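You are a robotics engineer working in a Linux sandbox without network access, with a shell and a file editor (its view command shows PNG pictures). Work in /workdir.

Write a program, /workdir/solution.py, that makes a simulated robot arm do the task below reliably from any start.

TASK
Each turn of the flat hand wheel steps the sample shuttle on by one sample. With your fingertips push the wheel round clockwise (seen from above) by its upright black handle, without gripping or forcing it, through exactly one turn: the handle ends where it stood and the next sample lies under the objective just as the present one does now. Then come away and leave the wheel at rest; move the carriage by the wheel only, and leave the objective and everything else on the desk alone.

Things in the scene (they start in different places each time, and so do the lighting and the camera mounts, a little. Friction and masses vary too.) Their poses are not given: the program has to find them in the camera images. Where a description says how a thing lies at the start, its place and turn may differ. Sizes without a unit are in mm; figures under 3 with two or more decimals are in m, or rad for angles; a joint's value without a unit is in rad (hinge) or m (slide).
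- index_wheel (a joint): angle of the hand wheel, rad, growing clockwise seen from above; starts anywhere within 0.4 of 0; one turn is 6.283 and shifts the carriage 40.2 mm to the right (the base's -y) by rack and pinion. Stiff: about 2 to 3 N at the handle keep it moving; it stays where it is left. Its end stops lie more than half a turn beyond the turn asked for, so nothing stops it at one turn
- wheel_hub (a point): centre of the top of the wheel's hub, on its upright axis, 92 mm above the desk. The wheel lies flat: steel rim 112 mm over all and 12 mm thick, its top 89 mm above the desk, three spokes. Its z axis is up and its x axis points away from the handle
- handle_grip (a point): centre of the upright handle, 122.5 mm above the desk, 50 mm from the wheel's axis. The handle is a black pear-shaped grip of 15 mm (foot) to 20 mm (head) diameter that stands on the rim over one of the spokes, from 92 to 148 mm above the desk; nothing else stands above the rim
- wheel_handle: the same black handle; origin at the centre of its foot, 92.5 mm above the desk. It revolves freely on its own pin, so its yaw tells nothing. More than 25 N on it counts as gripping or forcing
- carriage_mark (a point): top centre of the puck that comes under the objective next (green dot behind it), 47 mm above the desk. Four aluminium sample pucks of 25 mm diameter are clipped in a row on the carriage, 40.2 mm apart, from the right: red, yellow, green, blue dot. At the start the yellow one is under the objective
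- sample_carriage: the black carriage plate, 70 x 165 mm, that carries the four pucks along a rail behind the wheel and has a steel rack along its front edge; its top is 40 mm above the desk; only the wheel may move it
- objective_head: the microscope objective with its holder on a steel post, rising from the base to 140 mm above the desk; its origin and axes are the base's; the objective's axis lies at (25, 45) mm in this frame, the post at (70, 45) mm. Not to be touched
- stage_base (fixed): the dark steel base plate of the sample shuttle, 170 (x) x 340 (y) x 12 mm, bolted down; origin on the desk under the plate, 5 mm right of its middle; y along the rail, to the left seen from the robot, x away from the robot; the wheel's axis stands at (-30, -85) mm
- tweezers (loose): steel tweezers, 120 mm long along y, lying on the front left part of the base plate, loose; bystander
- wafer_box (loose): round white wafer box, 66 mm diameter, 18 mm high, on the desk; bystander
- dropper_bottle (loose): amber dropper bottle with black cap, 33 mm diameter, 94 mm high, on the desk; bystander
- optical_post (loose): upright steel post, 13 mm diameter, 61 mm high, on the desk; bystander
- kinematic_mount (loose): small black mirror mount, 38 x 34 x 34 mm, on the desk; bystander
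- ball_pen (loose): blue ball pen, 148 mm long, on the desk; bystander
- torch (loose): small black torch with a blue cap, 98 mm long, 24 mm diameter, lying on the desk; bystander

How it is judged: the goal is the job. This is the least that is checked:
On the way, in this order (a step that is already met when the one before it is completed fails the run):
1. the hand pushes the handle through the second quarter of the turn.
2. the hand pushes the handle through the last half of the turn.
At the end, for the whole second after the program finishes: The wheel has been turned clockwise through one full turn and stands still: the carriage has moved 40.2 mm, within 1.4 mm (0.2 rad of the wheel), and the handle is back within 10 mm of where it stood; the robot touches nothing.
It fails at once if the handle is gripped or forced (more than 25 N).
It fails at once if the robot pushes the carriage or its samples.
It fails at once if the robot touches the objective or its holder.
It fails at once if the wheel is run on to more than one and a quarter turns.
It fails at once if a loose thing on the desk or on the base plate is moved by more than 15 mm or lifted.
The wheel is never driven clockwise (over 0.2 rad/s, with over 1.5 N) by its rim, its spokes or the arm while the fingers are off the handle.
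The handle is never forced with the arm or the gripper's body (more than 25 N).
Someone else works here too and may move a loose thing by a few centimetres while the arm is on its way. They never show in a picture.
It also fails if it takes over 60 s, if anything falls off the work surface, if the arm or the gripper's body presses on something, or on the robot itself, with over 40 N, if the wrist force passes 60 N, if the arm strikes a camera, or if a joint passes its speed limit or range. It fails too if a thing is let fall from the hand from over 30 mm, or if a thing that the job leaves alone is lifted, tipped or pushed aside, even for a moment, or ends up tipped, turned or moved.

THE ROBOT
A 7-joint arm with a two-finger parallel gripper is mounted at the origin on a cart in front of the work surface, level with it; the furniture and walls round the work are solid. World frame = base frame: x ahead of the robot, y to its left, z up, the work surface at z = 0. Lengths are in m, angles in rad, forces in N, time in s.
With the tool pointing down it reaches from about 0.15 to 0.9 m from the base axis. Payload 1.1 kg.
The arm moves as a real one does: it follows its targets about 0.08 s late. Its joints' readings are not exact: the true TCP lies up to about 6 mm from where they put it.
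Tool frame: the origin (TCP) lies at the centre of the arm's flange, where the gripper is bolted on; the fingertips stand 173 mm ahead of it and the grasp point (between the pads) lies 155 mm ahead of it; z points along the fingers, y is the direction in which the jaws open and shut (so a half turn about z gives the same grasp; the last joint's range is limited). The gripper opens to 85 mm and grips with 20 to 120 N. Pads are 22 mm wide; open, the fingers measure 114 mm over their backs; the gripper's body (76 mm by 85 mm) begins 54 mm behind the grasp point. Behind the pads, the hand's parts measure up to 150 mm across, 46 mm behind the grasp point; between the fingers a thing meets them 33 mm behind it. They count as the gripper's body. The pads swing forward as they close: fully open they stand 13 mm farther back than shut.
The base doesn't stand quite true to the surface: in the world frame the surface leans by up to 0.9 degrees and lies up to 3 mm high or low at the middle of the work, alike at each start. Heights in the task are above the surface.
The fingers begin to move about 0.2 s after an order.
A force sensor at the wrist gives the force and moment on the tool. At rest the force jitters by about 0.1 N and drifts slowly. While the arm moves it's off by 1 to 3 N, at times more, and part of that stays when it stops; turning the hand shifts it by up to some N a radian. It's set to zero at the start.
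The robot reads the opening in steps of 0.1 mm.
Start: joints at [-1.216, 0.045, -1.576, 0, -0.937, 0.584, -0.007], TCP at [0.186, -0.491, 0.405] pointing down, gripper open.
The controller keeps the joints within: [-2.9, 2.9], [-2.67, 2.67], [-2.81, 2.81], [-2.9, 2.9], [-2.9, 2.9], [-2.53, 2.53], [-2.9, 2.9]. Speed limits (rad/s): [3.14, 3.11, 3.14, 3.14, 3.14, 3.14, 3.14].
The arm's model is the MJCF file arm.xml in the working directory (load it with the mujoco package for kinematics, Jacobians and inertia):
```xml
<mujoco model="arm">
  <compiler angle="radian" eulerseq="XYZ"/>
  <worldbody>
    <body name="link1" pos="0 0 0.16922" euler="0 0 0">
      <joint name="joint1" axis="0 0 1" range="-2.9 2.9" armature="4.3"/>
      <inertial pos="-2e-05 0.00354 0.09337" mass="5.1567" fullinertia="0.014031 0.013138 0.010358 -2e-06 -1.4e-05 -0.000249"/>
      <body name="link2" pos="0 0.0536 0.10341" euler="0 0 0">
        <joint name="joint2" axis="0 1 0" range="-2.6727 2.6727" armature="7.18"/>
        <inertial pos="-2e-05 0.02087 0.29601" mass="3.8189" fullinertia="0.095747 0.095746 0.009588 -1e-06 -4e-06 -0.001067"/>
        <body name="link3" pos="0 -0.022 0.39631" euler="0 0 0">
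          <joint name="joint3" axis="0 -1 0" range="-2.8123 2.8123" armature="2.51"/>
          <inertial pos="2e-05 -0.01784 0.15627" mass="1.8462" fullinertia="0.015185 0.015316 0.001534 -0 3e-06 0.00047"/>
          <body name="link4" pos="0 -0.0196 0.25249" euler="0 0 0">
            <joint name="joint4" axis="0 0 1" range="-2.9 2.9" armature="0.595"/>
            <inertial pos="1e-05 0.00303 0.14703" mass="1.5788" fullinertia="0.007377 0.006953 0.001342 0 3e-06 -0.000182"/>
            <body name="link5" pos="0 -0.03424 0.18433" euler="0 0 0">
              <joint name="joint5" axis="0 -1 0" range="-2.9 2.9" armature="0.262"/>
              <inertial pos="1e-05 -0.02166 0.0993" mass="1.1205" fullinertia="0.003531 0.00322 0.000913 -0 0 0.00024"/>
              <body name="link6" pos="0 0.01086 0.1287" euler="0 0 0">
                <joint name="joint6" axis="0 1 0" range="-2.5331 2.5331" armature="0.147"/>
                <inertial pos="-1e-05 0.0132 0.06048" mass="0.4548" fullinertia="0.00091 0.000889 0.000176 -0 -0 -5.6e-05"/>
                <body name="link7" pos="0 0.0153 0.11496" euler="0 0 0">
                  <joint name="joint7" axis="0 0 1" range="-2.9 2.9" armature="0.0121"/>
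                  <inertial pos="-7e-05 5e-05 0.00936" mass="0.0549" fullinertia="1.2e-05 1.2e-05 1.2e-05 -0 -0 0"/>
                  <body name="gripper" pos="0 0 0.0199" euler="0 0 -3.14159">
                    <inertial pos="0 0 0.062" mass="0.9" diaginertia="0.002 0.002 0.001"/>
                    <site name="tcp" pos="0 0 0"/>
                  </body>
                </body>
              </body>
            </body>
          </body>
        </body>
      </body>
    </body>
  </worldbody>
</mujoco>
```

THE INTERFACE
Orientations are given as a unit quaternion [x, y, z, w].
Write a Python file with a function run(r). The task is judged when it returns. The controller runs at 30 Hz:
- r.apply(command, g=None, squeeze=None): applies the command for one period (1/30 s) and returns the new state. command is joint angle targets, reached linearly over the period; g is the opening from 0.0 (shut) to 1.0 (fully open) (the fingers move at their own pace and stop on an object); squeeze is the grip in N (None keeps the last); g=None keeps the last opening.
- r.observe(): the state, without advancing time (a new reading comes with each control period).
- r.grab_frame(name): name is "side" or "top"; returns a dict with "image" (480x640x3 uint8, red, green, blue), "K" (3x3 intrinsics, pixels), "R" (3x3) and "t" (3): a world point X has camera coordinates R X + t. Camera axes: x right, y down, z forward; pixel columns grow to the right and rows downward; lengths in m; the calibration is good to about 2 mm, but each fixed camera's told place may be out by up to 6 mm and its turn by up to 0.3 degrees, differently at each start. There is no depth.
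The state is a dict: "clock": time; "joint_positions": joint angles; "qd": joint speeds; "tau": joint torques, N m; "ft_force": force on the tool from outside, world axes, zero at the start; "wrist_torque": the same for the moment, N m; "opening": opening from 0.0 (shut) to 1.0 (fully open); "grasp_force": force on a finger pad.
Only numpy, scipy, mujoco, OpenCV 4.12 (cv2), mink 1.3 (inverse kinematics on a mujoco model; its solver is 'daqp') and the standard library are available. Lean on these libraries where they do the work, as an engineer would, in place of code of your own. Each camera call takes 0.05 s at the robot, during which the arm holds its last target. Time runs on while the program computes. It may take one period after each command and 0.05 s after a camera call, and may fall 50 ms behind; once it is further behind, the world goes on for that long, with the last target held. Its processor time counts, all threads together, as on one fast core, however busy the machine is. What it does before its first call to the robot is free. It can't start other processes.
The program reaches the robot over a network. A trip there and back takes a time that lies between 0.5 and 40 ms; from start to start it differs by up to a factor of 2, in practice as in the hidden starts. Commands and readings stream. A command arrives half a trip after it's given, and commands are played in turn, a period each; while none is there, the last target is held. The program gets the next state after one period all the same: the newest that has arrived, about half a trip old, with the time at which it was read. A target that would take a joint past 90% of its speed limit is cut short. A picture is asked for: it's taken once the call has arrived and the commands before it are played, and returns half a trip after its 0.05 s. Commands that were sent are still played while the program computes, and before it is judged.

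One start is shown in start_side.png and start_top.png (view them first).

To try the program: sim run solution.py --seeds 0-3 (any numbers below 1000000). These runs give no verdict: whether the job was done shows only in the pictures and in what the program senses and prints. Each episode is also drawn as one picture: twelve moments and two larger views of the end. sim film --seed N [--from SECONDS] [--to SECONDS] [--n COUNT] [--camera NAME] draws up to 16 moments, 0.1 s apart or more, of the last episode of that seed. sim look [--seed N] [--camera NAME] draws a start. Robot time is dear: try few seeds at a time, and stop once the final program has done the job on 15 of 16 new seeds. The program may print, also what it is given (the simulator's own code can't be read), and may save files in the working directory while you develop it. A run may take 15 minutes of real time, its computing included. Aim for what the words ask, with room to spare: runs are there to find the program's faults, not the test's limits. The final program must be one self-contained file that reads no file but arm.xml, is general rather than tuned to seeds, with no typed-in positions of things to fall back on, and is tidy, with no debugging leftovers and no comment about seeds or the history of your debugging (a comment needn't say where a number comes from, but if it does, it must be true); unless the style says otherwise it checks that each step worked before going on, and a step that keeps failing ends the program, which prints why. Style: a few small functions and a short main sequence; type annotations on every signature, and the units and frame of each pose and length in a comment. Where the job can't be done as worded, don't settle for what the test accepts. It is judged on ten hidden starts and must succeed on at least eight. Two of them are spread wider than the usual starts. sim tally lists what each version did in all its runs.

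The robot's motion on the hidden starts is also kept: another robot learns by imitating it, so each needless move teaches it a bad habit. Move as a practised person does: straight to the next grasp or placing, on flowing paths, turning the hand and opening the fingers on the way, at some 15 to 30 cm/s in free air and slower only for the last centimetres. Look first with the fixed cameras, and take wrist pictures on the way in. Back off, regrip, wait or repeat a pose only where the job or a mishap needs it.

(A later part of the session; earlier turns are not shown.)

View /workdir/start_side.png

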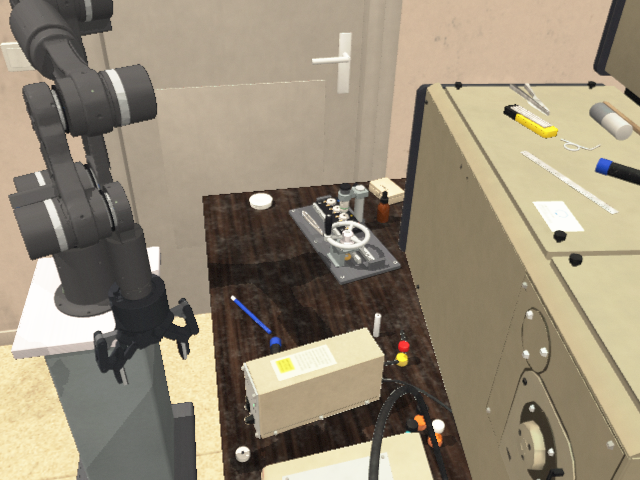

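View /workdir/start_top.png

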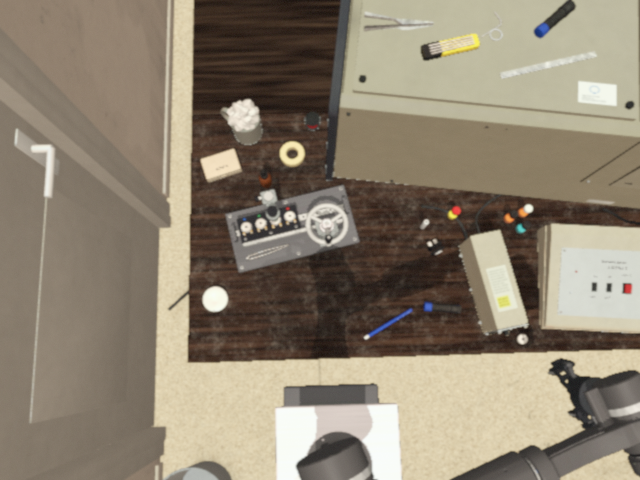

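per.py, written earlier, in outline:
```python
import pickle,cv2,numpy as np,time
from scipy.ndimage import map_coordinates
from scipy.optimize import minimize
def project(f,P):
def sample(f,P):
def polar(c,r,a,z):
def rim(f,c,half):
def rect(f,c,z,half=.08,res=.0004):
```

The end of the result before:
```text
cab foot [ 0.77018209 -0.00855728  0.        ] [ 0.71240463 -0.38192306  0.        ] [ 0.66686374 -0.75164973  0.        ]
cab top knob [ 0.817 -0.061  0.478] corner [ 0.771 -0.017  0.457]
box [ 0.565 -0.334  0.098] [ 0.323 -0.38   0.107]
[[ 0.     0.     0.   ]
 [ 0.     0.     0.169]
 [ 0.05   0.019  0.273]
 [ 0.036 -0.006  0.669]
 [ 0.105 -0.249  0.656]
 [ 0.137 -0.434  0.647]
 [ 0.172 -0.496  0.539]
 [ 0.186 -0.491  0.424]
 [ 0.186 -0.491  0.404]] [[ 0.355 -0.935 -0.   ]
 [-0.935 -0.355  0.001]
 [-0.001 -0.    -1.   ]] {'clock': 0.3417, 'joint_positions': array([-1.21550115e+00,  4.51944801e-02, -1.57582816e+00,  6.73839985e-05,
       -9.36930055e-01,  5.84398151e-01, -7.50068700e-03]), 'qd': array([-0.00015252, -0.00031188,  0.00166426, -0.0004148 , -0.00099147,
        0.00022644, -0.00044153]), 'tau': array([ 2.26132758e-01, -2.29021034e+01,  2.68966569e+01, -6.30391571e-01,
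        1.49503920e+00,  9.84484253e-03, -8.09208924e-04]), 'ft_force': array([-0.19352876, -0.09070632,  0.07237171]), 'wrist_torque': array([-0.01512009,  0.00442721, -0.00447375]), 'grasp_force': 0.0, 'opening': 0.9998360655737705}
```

```bash
cd /workdir; cat > solution.py <<'E'
"""Push a hand wheel clockwise through one turn by its handle, with shut fingertips.

The handle spins on its pin, so it rolls round the fingertips and the hand need not turn.
Lengths are in m, angles in rad, times in s. Points and rotations are in the world (base)
frame. A bearing is an angle about the wheel's axis, anticlockwise from the world's +x.
"""
from typing import Any

import cv2
import mink
import mujoco
import numpy as np
from scipy.interpolate import BPoly
from scipy.ndimage import gaussian_filter1d, map_coordinates
from scipy.optimize import least_squares, minimize
from scipy.spatial.transform import Rotation, Slerp

Array = np.ndarray
Frame = dict[str, Any]  # a picture with its K, R and t

TURN = 2 * np.pi
UP = np.array([0.0, 0.0, 1.0])
PERIOD = 1 / 30  # s

# The shuttle, m; heights are above the desk.
CRANK = 0.050  # wheel's axis to the handle, and to the middle of the rim
HANDLE_RADIUS = 0.010
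RIM_Z, SPOKE_Z, HEAD_Z, CARRIAGE_Z = 0.088, 0.086, 0.135, 0.040
PITCH = 0.0402  # carriage travel per turn

# The hand and its motion.
TIP_LENGTH = 0.173  # m, TCP to fingertips along the tool's z
FINGER = 0.012  # m, thickness of a fingertip where it meets the handle
PUSH_Z = 0.119  # m, height of the fingertips while they push
LEAN = 0.26  # rad, away from the wheel's far side: keeps the spokes in view
RUN_IN = 0.35  # rad, of the circle before the handle is due
LAST_BIT = 0.35  # rad, of the turn, done after a look at the spokes
CLOSE_ENOUGH, TOLERANCE = 0.04, 0.10  # rad of the wheel: to stop pushing, to accept the job
FREE_SPEED, PUSH_SPEED, TOUCH_SPEED = 0.28, 0.12, 0.05  # m/s
ACCELERATION = 0.6  # m/s^2
FORCE_LIMIT = 15.0  # N
ATTEMPTS = 3


class StepFailed(Exception):
    """A step did not work; the message says why."""


def wrap(angle: float) -> float:
    """The same angle within half a turn of zero, rad."""
    return (angle + np.pi) % TURN - np.pi


def polar(centre: Array, radius: Array | float, bearing: Array | float, z: float) -> Array:
    """World points (m) at a radius (m) and bearing (rad) from centre (world xy, m), at height z."""
    x, y = centre[0] + radius * np.cos(bearing), centre[1] + radius * np.sin(bearing)
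    return np.stack(np.broadcast_arrays(x, y, z), axis=-1)


def grid(centre: Array, reach: float, step: float, z: float) -> Array:
    """A level square of world points (m) about centre (world xy, m)."""
    ticks = step * np.arange(-round(reach / step), round(reach / step) + 1)
    return np.stack(np.broadcast_arrays(centre[0] + ticks[:, None], centre[1] + ticks, z), axis=-1)


def project(frame: Frame, points: Array) -> Array:
    """Pixels (column, row) of world points (m)."""
    rays = (points @ np.transpose(frame["R"]) + frame["t"]) @ np.transpose(frame["K"])
    return rays[..., :2] / rays[..., 2:]


def shade(frame: Frame, points: Array, channel: int = 1) -> Array:
    """One colour channel (0 to 255) of the picture at world points (m)."""
    pixels = project(frame, points)
    return map_coordinates(frame["image"][..., channel], [pixels[..., 1], pixels[..., 0]],
                           order=1, output=np.float32, mode="nearest")


def ridge(frame: Frame, middle: Array, one_side: Array, other_side: Array) -> Array:
    """How far (-1 to 1) the middle points outshine both their neighbours (world points, m)."""
    bright = shade(frame, middle)
    steps = [np.tanh((bright - shade(frame, side)) / 60) for side in (one_side, other_side)]
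    return (steps[0] + steps[1] + 2 * np.minimum(*steps)) / 4


def find_rim(frame: Frame, near: Array, reach: float) -> Array:
    """The wheel's axis as this camera sees it (world xy, m), within reach (m) of near."""
    bearings = np.linspace(0, TURN, 90, endpoint=False)

    def misfit(centre: Array) -> float:
        rings = (polar(centre, CRANK + offset, bearings, RIM_Z) for offset in (0, -0.009, 0.009))
        return -float(ridge(frame, *rings).mean())

    step = 0.002  # m
    points = grid(near, reach, step, RIM_Z)
    off_rim = (np.linalg.norm(grid(np.zeros(2), 0.066, step, 0), axis=-1) - CRANK) / 0.006
    ring = (1 - off_rim**2) * np.exp(-off_rim**2 / 2)
    match = cv2.filter2D(shade(frame, points), -1, ring - ring.mean())
    guess = points.reshape(-1, 3)[match.argmax(), :2]
    fit = minimize(misfit, guess, method="Nelder-Mead",
                   options={"initial_simplex": guess + step * np.eye(3, 2), "fatol": 1e-3})
    if -fit.fun < 0.2:
        raise StepFailed("the wheel's rim is not to be seen")
    return fit.x


def fuse(frames: list[Frame], centres: list[Array]) -> Array:
    """The axis (world xy, m) that agrees best with where each camera sees it."""
    def errors(axis: Array) -> Array:
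        return np.concatenate([project(frame, np.r_[axis, RIM_Z]) - project(frame, np.r_[seen, RIM_Z])
                               for frame, seen in zip(frames, centres)])

    return least_squares(errors, centres[0]).x


def read_spokes(frame: Frame, centre: Array, expected: float, window: float) -> float:
    """The handle's bearing (rad) within window of expected, from the spokes about centre (xy, m)."""
    bearings = expected + np.arange(-window, window, 0.005)
    spokes = bearings[:, None, None] + TURN / 3 * np.arange(3)[:, None]
    radii = np.linspace(0.020, 0.040, 11)  # m
    lines = (polar(centre, radii, spokes + offset / radii, SPOKE_Z) for offset in (0, -0.007, 0.007))
    score = gaussian_filter1d(np.maximum(ridge(frame, *lines), 0).mean(axis=(1, 2)), 6)
    if score.max() < 0.08:
        raise StepFailed("the wheel's spokes are not where they should be")
    return float(bearings[score.argmax()])


def find_handle(frame: Frame, centre: Array) -> float:
    """The bearing (rad) of the black handle about centre (world xy, m), seen from above."""
    bearings = np.arange(0, TURN, 0.02)
    heads = polar(centre, CRANK, bearings[:, None], HEAD_Z)
    outline = polar(np.zeros(2), 0.7 * HANDLE_RADIUS, np.linspace(0, TURN, 16, endpoint=False), 0)
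    darkest = bearings[shade(frame, heads + outline).mean(axis=1).argmin()]
    return read_spokes(frame, centre, darkest, 0.2)


def find_red_dot(frame: Frame, centre: Array) -> Array:
    """The carriage's red dot (world point, m), near the wheel at centre (world xy, m)."""
    points = grid(centre, 0.135, 0.0015, CARRIAGE_Z)
    points = points[np.linalg.norm(points[..., :2] - centre, axis=-1) < 0.135]
    red, green, blue = (shade(frame, points, channel) for channel in range(3))
    redness = red - green - 2 * np.abs(green - blue)
    if redness.max() < 20:
        raise StepFailed("the carriage's red dot is not to be seen")
    dot = np.linalg.norm(points - points[redness.argmax()], axis=1) < 0.008
    return np.average(points[dot], axis=0, weights=np.maximum(redness[dot] - redness.max() / 3, 0))


def bezier(controls: list[Array]) -> Array:
    """A smooth path through space from its control points (world, m)."""
    return BPoly(np.array(controls)[:, None], [0, 1])(np.linspace(0, 1, 200))


def schedule(path: Array, limits: Array | float) -> Array:
    """One point per period along a path (world, m), rest to rest, under speed limits (m/s)."""
    steps = np.diff(path, axis=0)
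    lengths = np.linalg.norm(steps, axis=1)
    bends = np.linalg.norm(np.diff(steps / lengths[:, None], axis=0), axis=1) / lengths[1:]
    squares = np.minimum(np.square(limits), np.r_[0, ACCELERATION / (bends + 1e-6), 0])
    gain = 2 * ACCELERATION * np.r_[0, np.cumsum(lengths)]
    squares = np.minimum(gain + np.minimum.accumulate(squares - gain),
                         np.minimum.accumulate((squares + gain)[::-1])[::-1] - gain)
    speeds = np.sqrt(np.maximum(squares, 0))
    times = np.r_[0, np.cumsum(2 * lengths / (speeds[:-1] + speeds[1:]))]
    ticks = np.arange(0, times[-1] + 2 * PERIOD, PERIOD)
    points = np.column_stack([np.interp(ticks, times, coordinate) for coordinate in path.T])
    return gaussian_filter1d(points, 1, axis=0, mode="nearest")


class Hand:
    """Leads the shut fingertips along paths; tip (m) and rotation are its last world targets."""

    def __init__(self, robot: Any) -> None:
        model = mujoco.MjModel.from_xml_path("arm.xml")
        self.robot = robot
        self.arm = mink.Configuration(model, np.array(robot.observe()["joint_positions"]))
        self.pose = mink.FrameTask("tcp", "site", position_cost=1.0, orientation_cost=0.3)
        self.posture = mink.PostureTask(model, cost=0.002)
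        self.posture.set_target_from_configuration(self.arm)
        self.limits = [mink.ConfigurationLimit(model)]
        tcp = self.arm.get_transform_frame_to_world("tcp", "site")
        self.rotation = Rotation.from_matrix(tcp.rotation().as_matrix())
        self.tip = tcp.apply(TIP_LENGTH * UP)

    def command(self, tip: Array, rotation: Rotation) -> float:
        """Aim the fingertips at a world pose (m) for one period; return the wrist force, N."""
        self.tip, self.rotation = tip, rotation
        self.pose.set_target(mink.SE3.from_rotation_and_translation(
            mink.SO3.from_matrix(rotation.as_matrix()), tip - rotation.apply(TIP_LENGTH * UP)))
        for _ in range(2):
            speed = mink.solve_ik(self.arm, [self.pose, self.posture], PERIOD, "daqp", limits=self.limits)
            self.arm.integrate_inplace(speed, PERIOD)
        return float(np.linalg.norm(self.robot.apply(self.arm.q, g=0.0, squeeze=20)["ft_force"]))

    def follow(self, path: Array, limits: Array | float, rotation: Rotation | None = None,
               force_limit: float = FORCE_LIMIT) -> None:
        """Run along a path (world, m; limits in m/s) to rest, taking up the rotation early on."""
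        blend = Slerp([0, 1], Rotation.concatenate([self.rotation, self.rotation if rotation is None else rotation]))
        tips = np.vstack([schedule(path, limits), np.tile(path[-1], (3, 1))])
        for tick, tip in enumerate(tips):
            share = np.sin(np.pi / 2 * min(tick * PERIOD / 1.6, 1))**2
            force = self.command(tip, blend(share))
            if force > force_limit:
                raise StepFailed(f"the hand met {force:.0f} N of resistance")


def behind_handle(axis: Array, bearing: Array | float) -> Array:
    """Where the fingertips (world, m) touch a handle at this bearing about axis (world xy, m)."""
    gap = HANDLE_RADIUS + FINGER
    return polar(axis, np.hypot(CRANK, gap), bearing + np.arctan2(gap, CRANK), PUSH_Z)


def push_round(hand: Hand, axis: Array, start: float, stop: float) -> None:
    """Swoop in behind the handle and push it from one bearing to another (rad) about axis."""
    bearings = np.linspace(start + RUN_IN, stop, 300)
    circle = behind_handle(axis, bearings)
    heading = (circle[1] - circle[0]) / np.linalg.norm(circle[1] - circle[0])
    run_up = circle[0] - 0.04 * heading
    aloft = np.r_[(0.3 * hand.tip + 0.7 * run_up)[:2], hand.tip[2]]
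    swoop = bezier([hand.tip, aloft, run_up, circle[0]])[:-1]
    touching = np.abs(bearings - start) < 0.2
    limits = np.r_[np.full(len(swoop), FREE_SPEED), np.where(touching, TOUCH_SPEED, PUSH_SPEED)]
    # The back of a finger faces the handle squarely at the end of the turn.
    rotation = Rotation.from_euler("ZY", [stop - LAST_BIT, np.pi + LEAN])
    hand.follow(np.vstack([swoop, circle]), limits, rotation)


def push_home(hand: Hand, axis: Array, seen_axis: Array, goal: float) -> None:
    """Push the last bit, up to the goal bearing (rad), by what the spokes show from above."""
    pushed = goal + LAST_BIT
    left = LAST_BIT
    for _ in range(ATTEMPTS):
        left = read_spokes(hand.robot.grab_frame("top"), seen_axis, goal + left, 0.45) - goal
        if left < CLOSE_ENOUGH:
            return
        hand.follow(behind_handle(axis, np.linspace(pushed, pushed - left, 50)), TOUCH_SPEED)
        pushed, left = pushed - left, 0.0
    raise StepFailed("the wheel does not follow the fingertips")


def come_away(hand: Hand, axis: Array) -> None:
    """Back off the handle and up, then aside so that the top camera sees the wheel at axis."""
    back = np.cross(UP, hand.tip - np.r_[axis, 0])
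    back /= np.linalg.norm(back)
    aside = np.r_[axis + [-0.08, -0.17], 0.22]  # world, m: back the way the hand came
    clear = hand.tip + 0.02 * back
    hand.follow(bezier([hand.tip, clear, np.r_[clear[:2], aside[2]], aside]), FREE_SPEED, force_limit=np.inf)


def turn_wheel(robot: Any) -> float:
    """Do the job; return the angle (rad) by which the wheel ends short of one turn."""
    hand = Hand(robot)
    top, side = robot.grab_frame("top"), robot.grab_frame("side")
    seen_axis = find_rim(top, np.array([0.5, 0.0]), 0.4)  # the arm's reach ahead of it
    axis = fuse([top, side], [seen_axis, find_rim(side, seen_axis, 0.1)])
    goal = find_handle(top, seen_axis)
    red_dot = find_red_dot(top, seen_axis)

    left = TURN
    for _ in range(ATTEMPTS):
        try:
            push_round(hand, axis, goal + left, goal + LAST_BIT)
            push_home(hand, axis, seen_axis, goal)
        except StepFailed as mishap:
            print(f"Push broken off: {mishap}.")
        come_away(hand, axis)
        # The carriage tells which turn the wheel is in, the handle where in that turn.
        top = robot.grab_frame("top")
        roughly = TURN * (1 - np.linalg.norm(find_red_dot(top, seen_axis) - red_dot) / PITCH)
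        left = roughly + wrap(find_handle(top, seen_axis) - goal - roughly)
        if abs(left) < TOLERANCE:
            return left
        if left < 0:
            raise StepFailed(f"the wheel ran {-left:.2f} rad past one turn")
    raise StepFailed(f"the wheel is still {left:.2f} rad short after {ATTEMPTS} tries")


def run(r: Any) -> None:
    try:
        print(f"Done: the wheel stands {-turn_wheel(r):+.3f} rad from one full turn.")
    except StepFailed as failure:
        print(f"Stopped: {failure}.")
E
cat > off.py <<'E'
import pickle,time,numpy as np,solution as S
from solution import *
class R:
    def __init__(s,d): s.d=d;s.q=[]
    def observe(s): return s.d['s']
    def apply(s,q,**k): s.q.append(q.copy()); return s.d['s']
np.set_printoptions(precision=3,suppress=True,linewidth=160)
b=np.linspace(0,TURN,90)
sc=lambda f,c:ridge(f,*(polar(c,CRANK+o,b,RIM_Z) for o in(0,-.009,.009))).mean()
for i in range(8):
    d=pickle.load(open(f'data/s{i}.pkl','rb'));top,side=d['top'][0],d['side'][0];t=time.time()
    a=find_rim(top,np.array([.5,0]),.4);s=find_rim(side,a,.1);ax=fuse([top,side],[a,s]);g=find_handle(top,a);rd=find_red_dot(top,a)
    print(i,a,(s-a)*1e3,(ax-a)*1e3,np.array([sc(top,a),sc(side,s)]),np.array([g,find_handle(d['top'][1],a),read_spokes(side,s,g,.45)]),np.linalg.norm(rd[:2]-a).round(4),round(time.time()-t,3))
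for ax in ([.45,.1],[.65,-.1],[.45,-.12]):
  for g in np.pi+np.array([-1,0,1]):
    r=R(d);h=Hand(r);t=time.time();ax=np.array(ax);push_round(h,ax,g+TURN,g+LAST_BIT);e=h.arm.get_transform_frame_to_world('tcp','site').apply(TIP_LENGTH*UP)-h.tip;come_away(h,ax);q=np.array(r.q)
    print(len(q)/30,(time.time()-t)/len(q),e*1e3,np.abs(np.diff(q,axis=0)).max(0)*30,q.min(0),q.max(0))
E
python off.py
```

```text
0 [ 0.494 -0.001] [-6.506 -5.653] [-3.172 -1.333] [0.637 0.659] [2.75  2.75  2.745] 0.1188 0.061
1 [0.592 0.011] [  6.65  -22.155] [ 4.903 -7.023] [0.535 0.613] [2.85 2.85 2.85] 0.1177 0.048
2 [0.527 0.066] [-2.412  2.06 ] [-1.35   0.668] [0.618 0.508] [3.36  3.36  3.365] 0.1182 0.042
3 [0.484 0.03 ] [ 1.277 -7.707] [ 1.014 -2.246] [0.633 0.529] [3.3   3.3   3.285] 0.1178 0.042
4 [ 0.545 -0.058] [  3.165 -10.097] [ 2.284 -3.481] [0.589 0.683] [2.65 2.65 2.67] 0.1163 0.042
5 [0.617 0.03 ] [-0.795  1.503] [-0.522  0.484] [0.707 0.645] [3.59  3.59  3.595] 0.1213 0.043
6 [ 0.532 -0.075] [5.302 1.097] [2.856 0.07 ] [0.536 0.551] [3.195 3.195 3.185] 0.118 0.041
7 [0.482 0.002] [-5.566 -2.593] [-2.792 -0.472] [0.633 0.623] [3.015 3.015 3.   ] 0.1186 0.042
7.566666666666666 0.0002102767843506935 [ 0.008 -0.01   0.002] [1.14  0.654 0.587 0.292 0.274 0.272 1.103] [-1.215 -0.608 -2.182 -0.275 -1.043  0.346 -0.007] [ 0.562  0.058 -1.577  0.003 -0.79   0.584  1.648]
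7.4 0.00021851707149196314 [ 0.006 -0.009  0.002] [0.969 0.549 0.514 0.241 0.305 0.245 0.983] [-1.215 -0.549 -2.211 -0.123 -1.038  0.198 -0.72 ] [ 0.425  0.044 -1.577  0.168 -0.763  0.584  0.475]
7.633333333333334 0.00022267878836419386 [ 0.    -0.006  0.004] [0.684 0.423 0.381 0.29  0.275 0.246 1.901] [-1.215 -0.372 -2.14   0.    -1.055  0.241 -1.746] [ 0.154  0.044 -1.577  0.263 -0.83   0.584 -0.007]
7.366666666666666 0.00021221519055949077 [-0.002 -0.004  0.002] [0.718 0.445 0.342 0.219 0.145 0.238 0.652] [-1.215 -0.189 -1.875 -0.248 -0.941  0.357 -0.007] [ 0.063  0.433 -1.403  0.002 -0.697  0.584  1.15 ]
7.3 0.00020328068842082262 [-0.003 -0.004  0.003] [0.548 0.346 0.312 0.19  0.173 0.273 0.819] [-1.215 -0.097 -1.775  0.    -0.938  0.265 -0.711] [-0.09   0.362 -1.489  0.169 -0.679  0.584 -0.006]
7.6 0.00020013252894083658 [-0.005 -0.002  0.003] [0.461 0.357 0.337 0.292 0.158 0.227 1.866] [-1.215 -0.008 -1.64   0.    -0.942  0.409 -1.747] [-0.225  0.492 -1.306  0.27  -0.763  0.632 -0.007]
6.866666666666666 0.0002076371202191103 [ 0.003 -0.009  0.002] [0.889 0.525 0.524 0.261 0.216 0.285 0.886] [-1.215 -0.408 -2.163 -0.248 -0.968  0.278 -0.007] [ 0.049  0.045 -1.577  0.002 -0.768  0.584  1.14 ]
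6.733333333333333 0.0002187289813957592 [ 0.    -0.005  0.003] [0.638 0.389 0.414 0.193 0.2   0.313 0.824] [-1.215 -0.366 -2.189  0.    -0.953  0.187 -0.875] [-0.197  0.045 -1.576  0.199 -0.784  0.584 -0.007]
7.033333333333333 0.000212537168891509 [-0.001 -0.002  0.004] [0.551 0.296 0.277 0.292 0.187 0.253 1.876] [-1.215 -0.182 -2.047  0.    -0.989  0.342 -1.903] [-0.376  0.088 -1.576  0.273 -0.854  0.584 -0.007]
```

```bash
cd /workdir; cat > wrap.txt <<'E'

import pickle, time
_run = run
class _Log:
    def __init__(s, r): s.r=r; s.log=[]; s.frames=[]
    def observe(s): return s.r.observe()
    def apply(s, q, **k):
        st=s.r.apply(q, **k); s.log.append((np.array(q), st)); return st
    def grab_frame(s, n):
        f=s.r.grab_frame(n); s.frames.append((n, len(s.log), f)); return f
_rs = read_spokes
def read_spokes(*a):
    v=_rs(*a); print("spokes %.3f"%v); return v
def run(r):
    l=_Log(r); _run(l)
    name="data/r%d.pkl"%time.time_ns(); pickle.dump((l.log,l.frames),open(name,"wb")); print(name)
E
cat > go.sh <<'E'
cat ${2:-solution.py} wrap.txt > dev.py; sim run dev.py --seeds $1 | tee out.txt
awk '/^seed/{s=$2;sub(":","",s)} /data\/r[0-9]+.pkl/{system("mv "$1" data/e"s".pkl")}' out.txt
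E
bash go.sh 0-1; ls pics
```

```text
seed 0: ran (9.92 s)
  peaks (forces smoothed over 0.04 s; joint_speed as a share of its limit): {'wrist_N': 5.07, 'joint_speed': 0.27}
  printed:
    spokes 2.750
    spokes 3.030
    spokes 2.800
    spokes 2.765
    spokes 2.765
    Done: the wheel stands -0.015 rad from one full turn.
    data/r1799214452092173864.pkl
seed 1: ran (10.05 s)
  peaks (forces smoothed over 0.04 s; joint_speed as a share of its limit): {'wrist_N': 4.49, 'joint_speed': 0.23}
  printed:
    spokes 2.850
    spokes 3.110
    spokes 2.895
    spokes 2.870
    spokes 2.860
    Done: the wheel stands -0.010 rad from one full turn.
    data/r1799214452588833929.pkl
seed 0 drawn, picture: /workdir/pics/film_10_0.png
seed 1 drawn, picture: /workdir/pics/film_10_1.png
2 run
film_10_0.png
film_10_1.png
```

View /workdir/pics/film_10_1.png

```bash
cd /workdir; cat > an.py <<'E'
import sys,pickle,cv2,numpy as np,mujoco
from solution import *
from per import rect
np.set_printoptions(precision=1,suppress=True,linewidth=160)
m=mujoco.MjModel.from_xml_path('arm.xml');D=mujoco.MjData(m)
def fk(q):
    D.qpos[:]=q;mujoco.mj_kinematics(m,D);return D.site_xpos[0]+D.site_xmat[0].reshape(3,3)[:,2]*.173
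rows=[]
for s in sys.argv[2:]:
    log,fr=pickle.load(open(f'data/e{s}.pkl','rb'))
    a=find_rim(fr[0][2],np.array([.5,0]),.4)
    ims=[rect(f,a+[.02,.04],.086,.14,.0008)[:350,:350] for n,k,f in fr if n=='top']
    rows.append(np.hstack((ims+[0*ims[0]]*5)[:5]))
    if sys.argv[1]=='v':
        print([k for n,k,f in fr])
        for k,(q,st) in enumerate(log):
            if k>50 and k%4==0: print(k,round(st['clock'],2),(fk(q)-np.r_[a,0])*1e3,(fk(st['joint_positions'])-np.r_[a,0])*1e3,st['ft_force'],round(st['opening'],3),round(st['grasp_force'],1))
cv2.imwrite('a.png',np.vstack(rows))
E
python an.py v 0 1; sim film --seed 0 --from 2.6 --to 8.6 --n 12; sim tally
```

View /workdir/a.png

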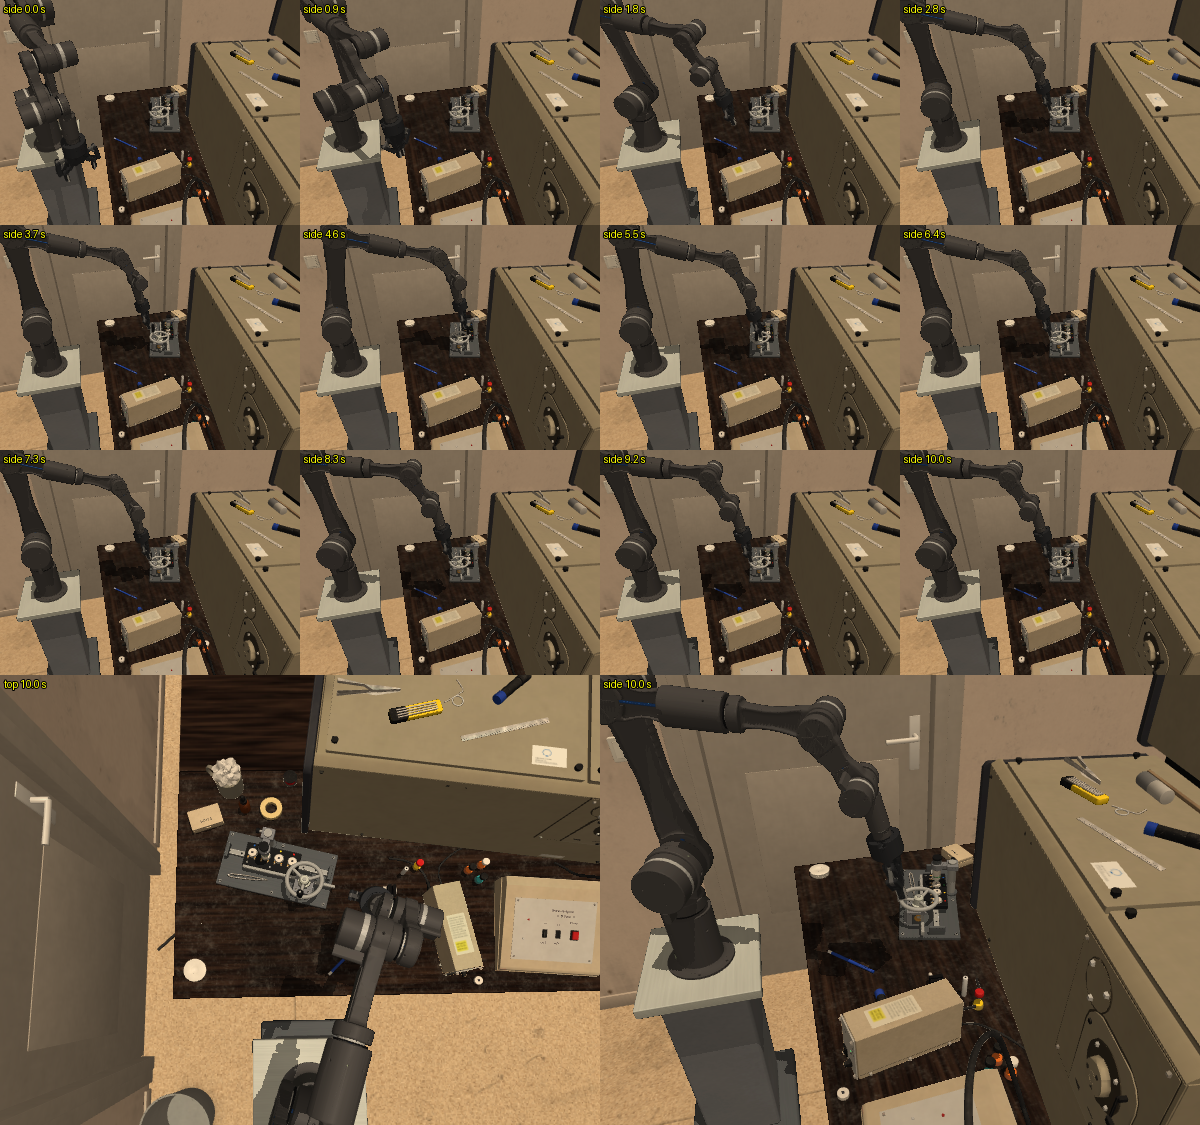

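```text
[0, 0, 173, 190, 200, 242]
52 1.93 [ -94.3 -136.4  167.2] [-108.3 -159.6  179.9] [-1.7 -0.7 -0.2] 0.0 0.0
56 2.07 [ -78.2 -105.4  154. ] [ -91.1 -128.7  168.3] [-2.6 -1.5 -1.3] 0.0 0.0
60 2.2 [-64.  -74.3 139.6] [-75.5 -97.6 154.8] [-4.2 -1.3 -0.6] 0.0 0.0
64 2.33 [-54.8 -46.7 126.8] [-62.  -66.7 140.2] [-2.2  1.  -0.8] 0.0 0.0
68 2.47 [-52.9 -27.  119.9] [-54.5 -40.2 127.7] [-2.6 -0.  -1.1] 0.0 0.0
72 2.6 [-56.1 -14.6 119. ] [-54.2 -21.9 121.4] [-2.9 -1.1 -0.8] 0.0 0.0
76 2.73 [-57.4  -7.4 119. ] [-56.5 -11.  119.3] [-2.7 -0.1 -1.9] 0.0 0.0
80 2.87 [-57.8  -0.8 119. ] [-57.4  -5.4 119.4] [-3.  -1.3 -0.8] 0.0 0.0
84 3.0 [-57.3   5.9 119. ] [-58.3   0.  119.4] [-5.  -3.3 -0.4] -0.0 1.1
88 3.13 [-55.2  14.9 119. ] [-58.4   6.9 119.4] [-5.5 -2.2 -0.2] -0.0 1.3
92 3.27 [-48.6  28.7 119. ] [-57.2  16.8 117.8] [-7.8 -2.8  2.7] -0.0 2.3
96 3.4 [-38.   40.6 119. ] [-48.5  31.2 117.9] [-6.1 -2.1 -1.3] -0.0 1.3
100 3.53 [-24.4  48.8 119. ] [-36.7  43.2 117.9] [-5.3 -0.1 -3.6] -0.0 1.4
104 3.67 [ -9.   52.8 119. ] [-22.3  50.9 117.9] [-6.2  0.2 -2.6] 0.0 1.5
108 3.8 [  6.9  52.2 119. ] [ -6.4  54.9 118. ] [-5.2 -0.  -1.6] 0.0 1.3
112 3.93 [ 21.9  47.  119. ] [  9.5  53.3 118.1] [-6.1  1.2 -4.1] 0.0 1.4
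116 4.07 [ 34.8  37.7 119. ] [ 24.5  45.6 118.4] [-5.2  0.3 -2.9] 0.0 1.4
120 4.2 [ 44.5  25.1 119. ] [ 37.4  35.6 118.8] [-3.5  0.9 -3.1] -0.0 1.4
124 4.33 [ 50.1  10.2 119. ] [ 46.2  22.1 119.2] [-5.9  2.1 -1.8] -0.0 1.9
128 4.47 [ 51.1  -5.7 119. ] [ 50.4   6.7 119.3] [-3.8  3.1 -2.6] -0.0 1.5
132 4.6 [ 47.6 -21.2 119. ] [ 52.4  -9.1 119.4] [-1.5  2.3 -3.3] -0.0 1.4
136 4.73 [ 39.7 -35.  119. ] [ 50.3 -24.2 119.9] [-0.9  1.8 -1.9] -0.0 1.5
140 4.87 [ 28.1 -45.9 119. ] [ 40.6 -37.7 120. ] [-0.3  0.5 -1.3] -0.0 1.2
144 5.0 [ 13.9 -53.1 119. ] [ 27.3 -48.6 120.1] [ 0.3 -1.7 -0.5] -0.0 1.3
148 5.13 [ -1.7 -55.8 119. ] [ 12.  -54.6 120. ] [-1.6 -1.8 -1.1] -0.0 1.3
152 5.27 [-17.5 -53.9 119. ] [ -4.3 -56.4 119.8] [ 0.6 -2.7  0. ] 0.0 1.5
156 5.4 [-32.1 -47.5 119. ] [-20.6 -54.7 119.5] [-2.4 -2.4 -0.1] -0.0 1.3
160 5.53 [-44.2 -37.2 119. ] [-35.  -46.6 119.3] [-1.6 -3.2  1.7] -0.0 1.3
164 5.67 [-52.  -25.8 119. ] [-46.8 -35.5 119. ] [-3.1 -3.7  2. ] -0.0 1.5
168 5.8 [-54.  -21.4 119. ] [-52.8 -23.8 119. ] [-3.6 -2.3  0.6] -0.0 1.1
172 5.93 [-54.  -21.2 119. ] [-53.9 -20.3 119. ] [-3.1 -2.4  0.1] -0.0 0.9
176 6.16 [-55.  -18.4 119. ] [-54.2 -20.4 118.9] [-2.9 -1.2 -0.5] -0.0 0.2
180 6.29 [-56.7 -12.1 119. ] [-55.1 -18.3 118.9] [-4.1 -3.8  1.1] -0.0 1.2
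184 6.42 [-57.5  -6.9 119. ] [-56.9 -11.3 118.9] [-4.3 -2.9 -0.3] -0.0 1.1
188 6.56 [-57.6  -6.4 119. ] [-57.7  -6.3 118.8] [-4.5 -2.8  0.1] -0.0 1.0
192 6.78 [-57.7  -5.1 119. ] [-57.8  -6.  118.8] [-4.1 -2.1  0.1] -0.0 0.9
196 6.92 [-57.7  -3.7 119. ] [-57.9  -5.1 118.8] [-4.6 -2.5  0.3] -0.0 1.1
200 7.14 [-57.7  -3.9 119. ] [-58.   -3.8 118.8] [-4.2 -2.5 -0.2] -0.0 1.0
204 7.28 [-57.6  -8.5 121.5] [-58.   -3.9 118.9] [-4.3 -1.8 -1.4] -0.0 0.8
208 7.41 [-57.7 -17.4 134.6] [-59.6  -9.9 120.7] [-3.4  0.  -1.5] 0.0 0.0
212 7.54 [-59.1 -31.  157.5] [-60.7 -19.6 135.3] [-2.7  0.3 -1.9] 0.0 0.0
216 7.67 [-62.6 -54.  183.8] [-60.9 -34.7 160.9] [-4.1 -0.1 -1.6] 0.0 0.0
220 7.81 [-67.8 -84.6 203.4] [-63.8 -59.1 187.4] [-2.   0.7 -1.1] 0.0 0.0
224 7.94 [ -73.8 -118.6  214.7] [-68.9 -90.9 206.2] [-3.5  0.1  0.6] 0.0 0.0
228 8.07 [ -78.7 -146.3  218.9] [ -75.1 -124.8  216.5] [-3.   0.2 -1.2] 0.0 0.0
232 8.21 [ -81.8 -163.8  219.9] [ -79.9 -151.4  221.6] [-4.4 -0.3 -0.1] 0.0 0.0
236 8.34 [ -83.  -170.6  220. ] [ -83.5 -166.8  221.9] [-3.4 -1.8  0. ] 0.0 0.0
240 8.47 [ -83.2 -171.3  220. ] [ -84.4 -171.3  221. ] [-3.1 -1.  -0.7] 0.0 0.0
[0, 0, 180, 197, 206, 248]
52 1.92 [-134.2 -185.9  182.1] [-150.2 -202.2  191.7] [0.8 2.4 2. ] 0.0 0.0
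56 2.05 [-111.8 -157.8  171.8] [-129.8 -173.3  179.4] [0.1 2.6 0.8] 0.0 0.0
60 2.18 [ -90.2 -129.6  160.3] [-108.4 -145.3  168.1] [1.7 3.3 0.2] 0.0 0.0
64 2.32 [ -70.  -101.   147.5] [ -87.4 -117.4  156.5] [1.9 2.7 1.4] 0.0 0.0
68 2.45 [-52.8 -72.6 134.1] [-68.  -88.9 143.4] [0.5 1.1 1. ] 0.0 0.0
72 2.58 [-43.4 -49.5 123.8] [-53.1 -61.7 130.1] [1.4 3.8 0.2] 0.0 0.0
76 2.72 [-43.2 -33.9 119.3] [-46.8 -40.8 121. ] [1.  1.9 0.4] 0.0 0.0
80 2.85 [-47.1 -23.7 119. ] [-45.1 -27.9 120. ] [1.4 2.4 0.8] 0.0 0.0
84 2.98 [-48.8 -17.1 119. ] [-48.1 -20.5 118.9] [0.  2.4 0.4] 0.0 0.0
88 3.12 [-49.6 -10.4 119. ] [-49.1 -15.  119. ] [-0.4 -0.8  0.7] -0.0 1.3
92 3.25 [-49.6  -3.7 119. ] [-49.4  -8.9 119. ] [-0.3  0.9  0. ] -0.0 1.1
96 3.38 [-47.8   7.  119. ] [-50.3  -1.3 118.9] [-1.7 -0.1  1. ] -0.0 1.2
100 3.52 [-41.5  21.5 119. ] [-49.2  11.1 118.6] [-3.7  0.6  1.4] -0.0 1.2
104 3.65 [-31.3  33.7 119. ] [-40.4  26.  118.6] [-2.2  1.9 -1. ] -0.0 1.3
108 3.78 [-18.   42.4 119. ] [-28.2  37.9 118.6] [-1.9  3.8  0.4] -0.0 1.4
112 3.92 [ -2.8  46.9 119. ] [-13.5  45.1 118.6] [-3.3  3.5 -1.2] -0.0 1.3
116 4.05 [ 13.1  46.8 119. ] [  2.3  48.4 118.6] [-1.8  3.9 -0. ] 0.0 1.2
120 4.18 [ 28.3  42.2 119. ] [ 18.2  46.9 118.7] [-2.3  3.5 -1.1] 0.0 1.4
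124 4.32 [ 41.5  33.3 119. ] [ 33.2  39.9 118.8] [-0.5  4.  -2.1] -0.0 1.3
128 4.45 [ 51.6  21.  119. ] [ 45.9  29.9 119. ] [-0.9  5.2 -0.8] -0.0 1.5
132 4.58 [ 57.7   6.3 119. ] [ 54.4  16.2 119.1] [-0.5  4.4 -0.6] -0.0 1.4
136 4.72 [ 59.3  -9.5 119. ] [ 59.5   1.  119.3] [ 1.4  4.6 -1.7] -0.0 1.3
140 4.85 [ 56.3 -25.1 119. ] [ 59.8 -15.  119.2] [1.5 5.2 1.8] -0.0 1.3
144 4.98 [ 48.9 -39.2 119. ] [ 57.6 -30.  119.4] [1.1 4.5 1.1] -0.0 1.5
148 5.12 [ 37.7 -50.5 119. ] [ 48.3 -43.8 119.6] [2.8 3.3 0.2] -0.0 1.1
152 5.25 [ 23.8 -58.1 119. ] [ 35.3 -54.1 119.9] [ 3.   3.8 -1.3] -0.0 1.0
156 5.38 [  8.2 -61.4 119. ] [ 19.7 -60.4 119.8] [ 2.9  1.  -0. ] -0.0 1.4
160 5.52 [ -7.6 -60.  119. ] [  3.7 -62.  119.8] [3.4 1.9 2.1] 0.0 1.5
164 5.65 [-22.4 -54.2 119. ] [-12.9 -60.2 119.4] [ 2.5 -0.   2.1] -0.0 1.4
168 5.78 [-34.8 -44.3 119. ] [-27.2 -51.7 119.1] [1.7 0.7 2.2] -0.0 1.2
172 5.92 [-42.2 -34.6 119. ] [-39.4 -41.  118.7] [-0.9  0.1  2.3] -0.0 1.3
176 6.05 [-43.7 -31.9 119. ] [-44.3 -32.2 118.7] [0.2 0.4 2.2] -0.0 1.0
180 6.26 [-43.8 -31.8 119. ] [-44.4 -31.1 118.7] [-0.1  1.1  1.1] -0.0 0.7
184 6.39 [-45.6 -27.7 119. ] [-44.4 -31.  118.7] [-0.   0.1  1.6] -0.0 1.1
188 6.53 [-47.8 -21.5 119. ] [-46.  -26.7 118.7] [ 0.4 -0.5  1.8] -0.0 1.2
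192 6.66 [-48.5 -18.6 119. ] [-48.2 -20.  118.7] [-0.4  0.4  1. ] -0.0 1.0
196 6.79 [-48.5 -18.6 119. ] [-48.6 -18.1 118.7] [-0.1  0.5  0.4] -0.0 0.9
200 7.01 [-48.9 -16.6 119. ] [-48.6 -18.1 118.7] [-0.2  0.4  0.3] -0.0 0.9
204 7.14 [-49.  -16.2 119. ] [-48.8 -16.7 118.8] [-0.2  0.7 -0.4] -0.0 1.0
208 7.36 [-48.7 -17.7 119.4] [-48.8 -16.3 118.8] [-0.3  0.2 -0.9] -0.0 1.0
212 7.49 [-47.7 -25.  126.6] [-49.1 -18.6 119.2] [1.  2.6 0.8] 0.0 0.0
216 7.62 [-47.8 -35.4 145.3] [-50.5 -27.4 128.2] [-0.6  2.4 -0.6] 0.0 0.0
220 7.76 [-50.1 -53.  171.4] [-49.1 -39.8 152. ] [0.8 1.  2.3] 0.0 0.0
224 7.89 [-55.  -79.4 195.1] [-51.  -60.4 180.1] [0.5 3.5 0.3] 0.0 0.0
228 8.03 [ -61.6 -112.1  210.6] [-56.  -89.2 202.5] [0.1 4.8 1.8] 0.0 0.0
232 8.16 [ -68.  -142.9  217.7] [ -62.9 -122.8  215.7] [1.6 1.6 0.7] 0.0 0.0
236 8.29 [ -72.4 -164.2  219.7] [ -69.3 -151.8  220.7] [-0.7  2.5  1.7] 0.0 0.0
240 8.43 [ -74.7 -174.9  220. ] [ -73.3 -170.1  223.1] [0.6 1.8 0.8] 0.0 0.0
244 8.56 [ -75.1 -177.   220. ] [ -74.8 -177.1  223.2] [0.3 2.3 0.6] 0.0 0.0
picture: /workdir/pics/part_0_0.png
version 1, cap.py: 8 runs, on seeds 0-7; peak wrist force 0 N, highest fall 0 mm, largest shift of a thing to be left alone 0 mm
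version 2, dev.py: 2 runs, on seeds 0-1; peak wrist force 5 N, highest fall 0 mm, largest shift of a thing to be left alone 0 mm
The program as it stands hasn't run.
```

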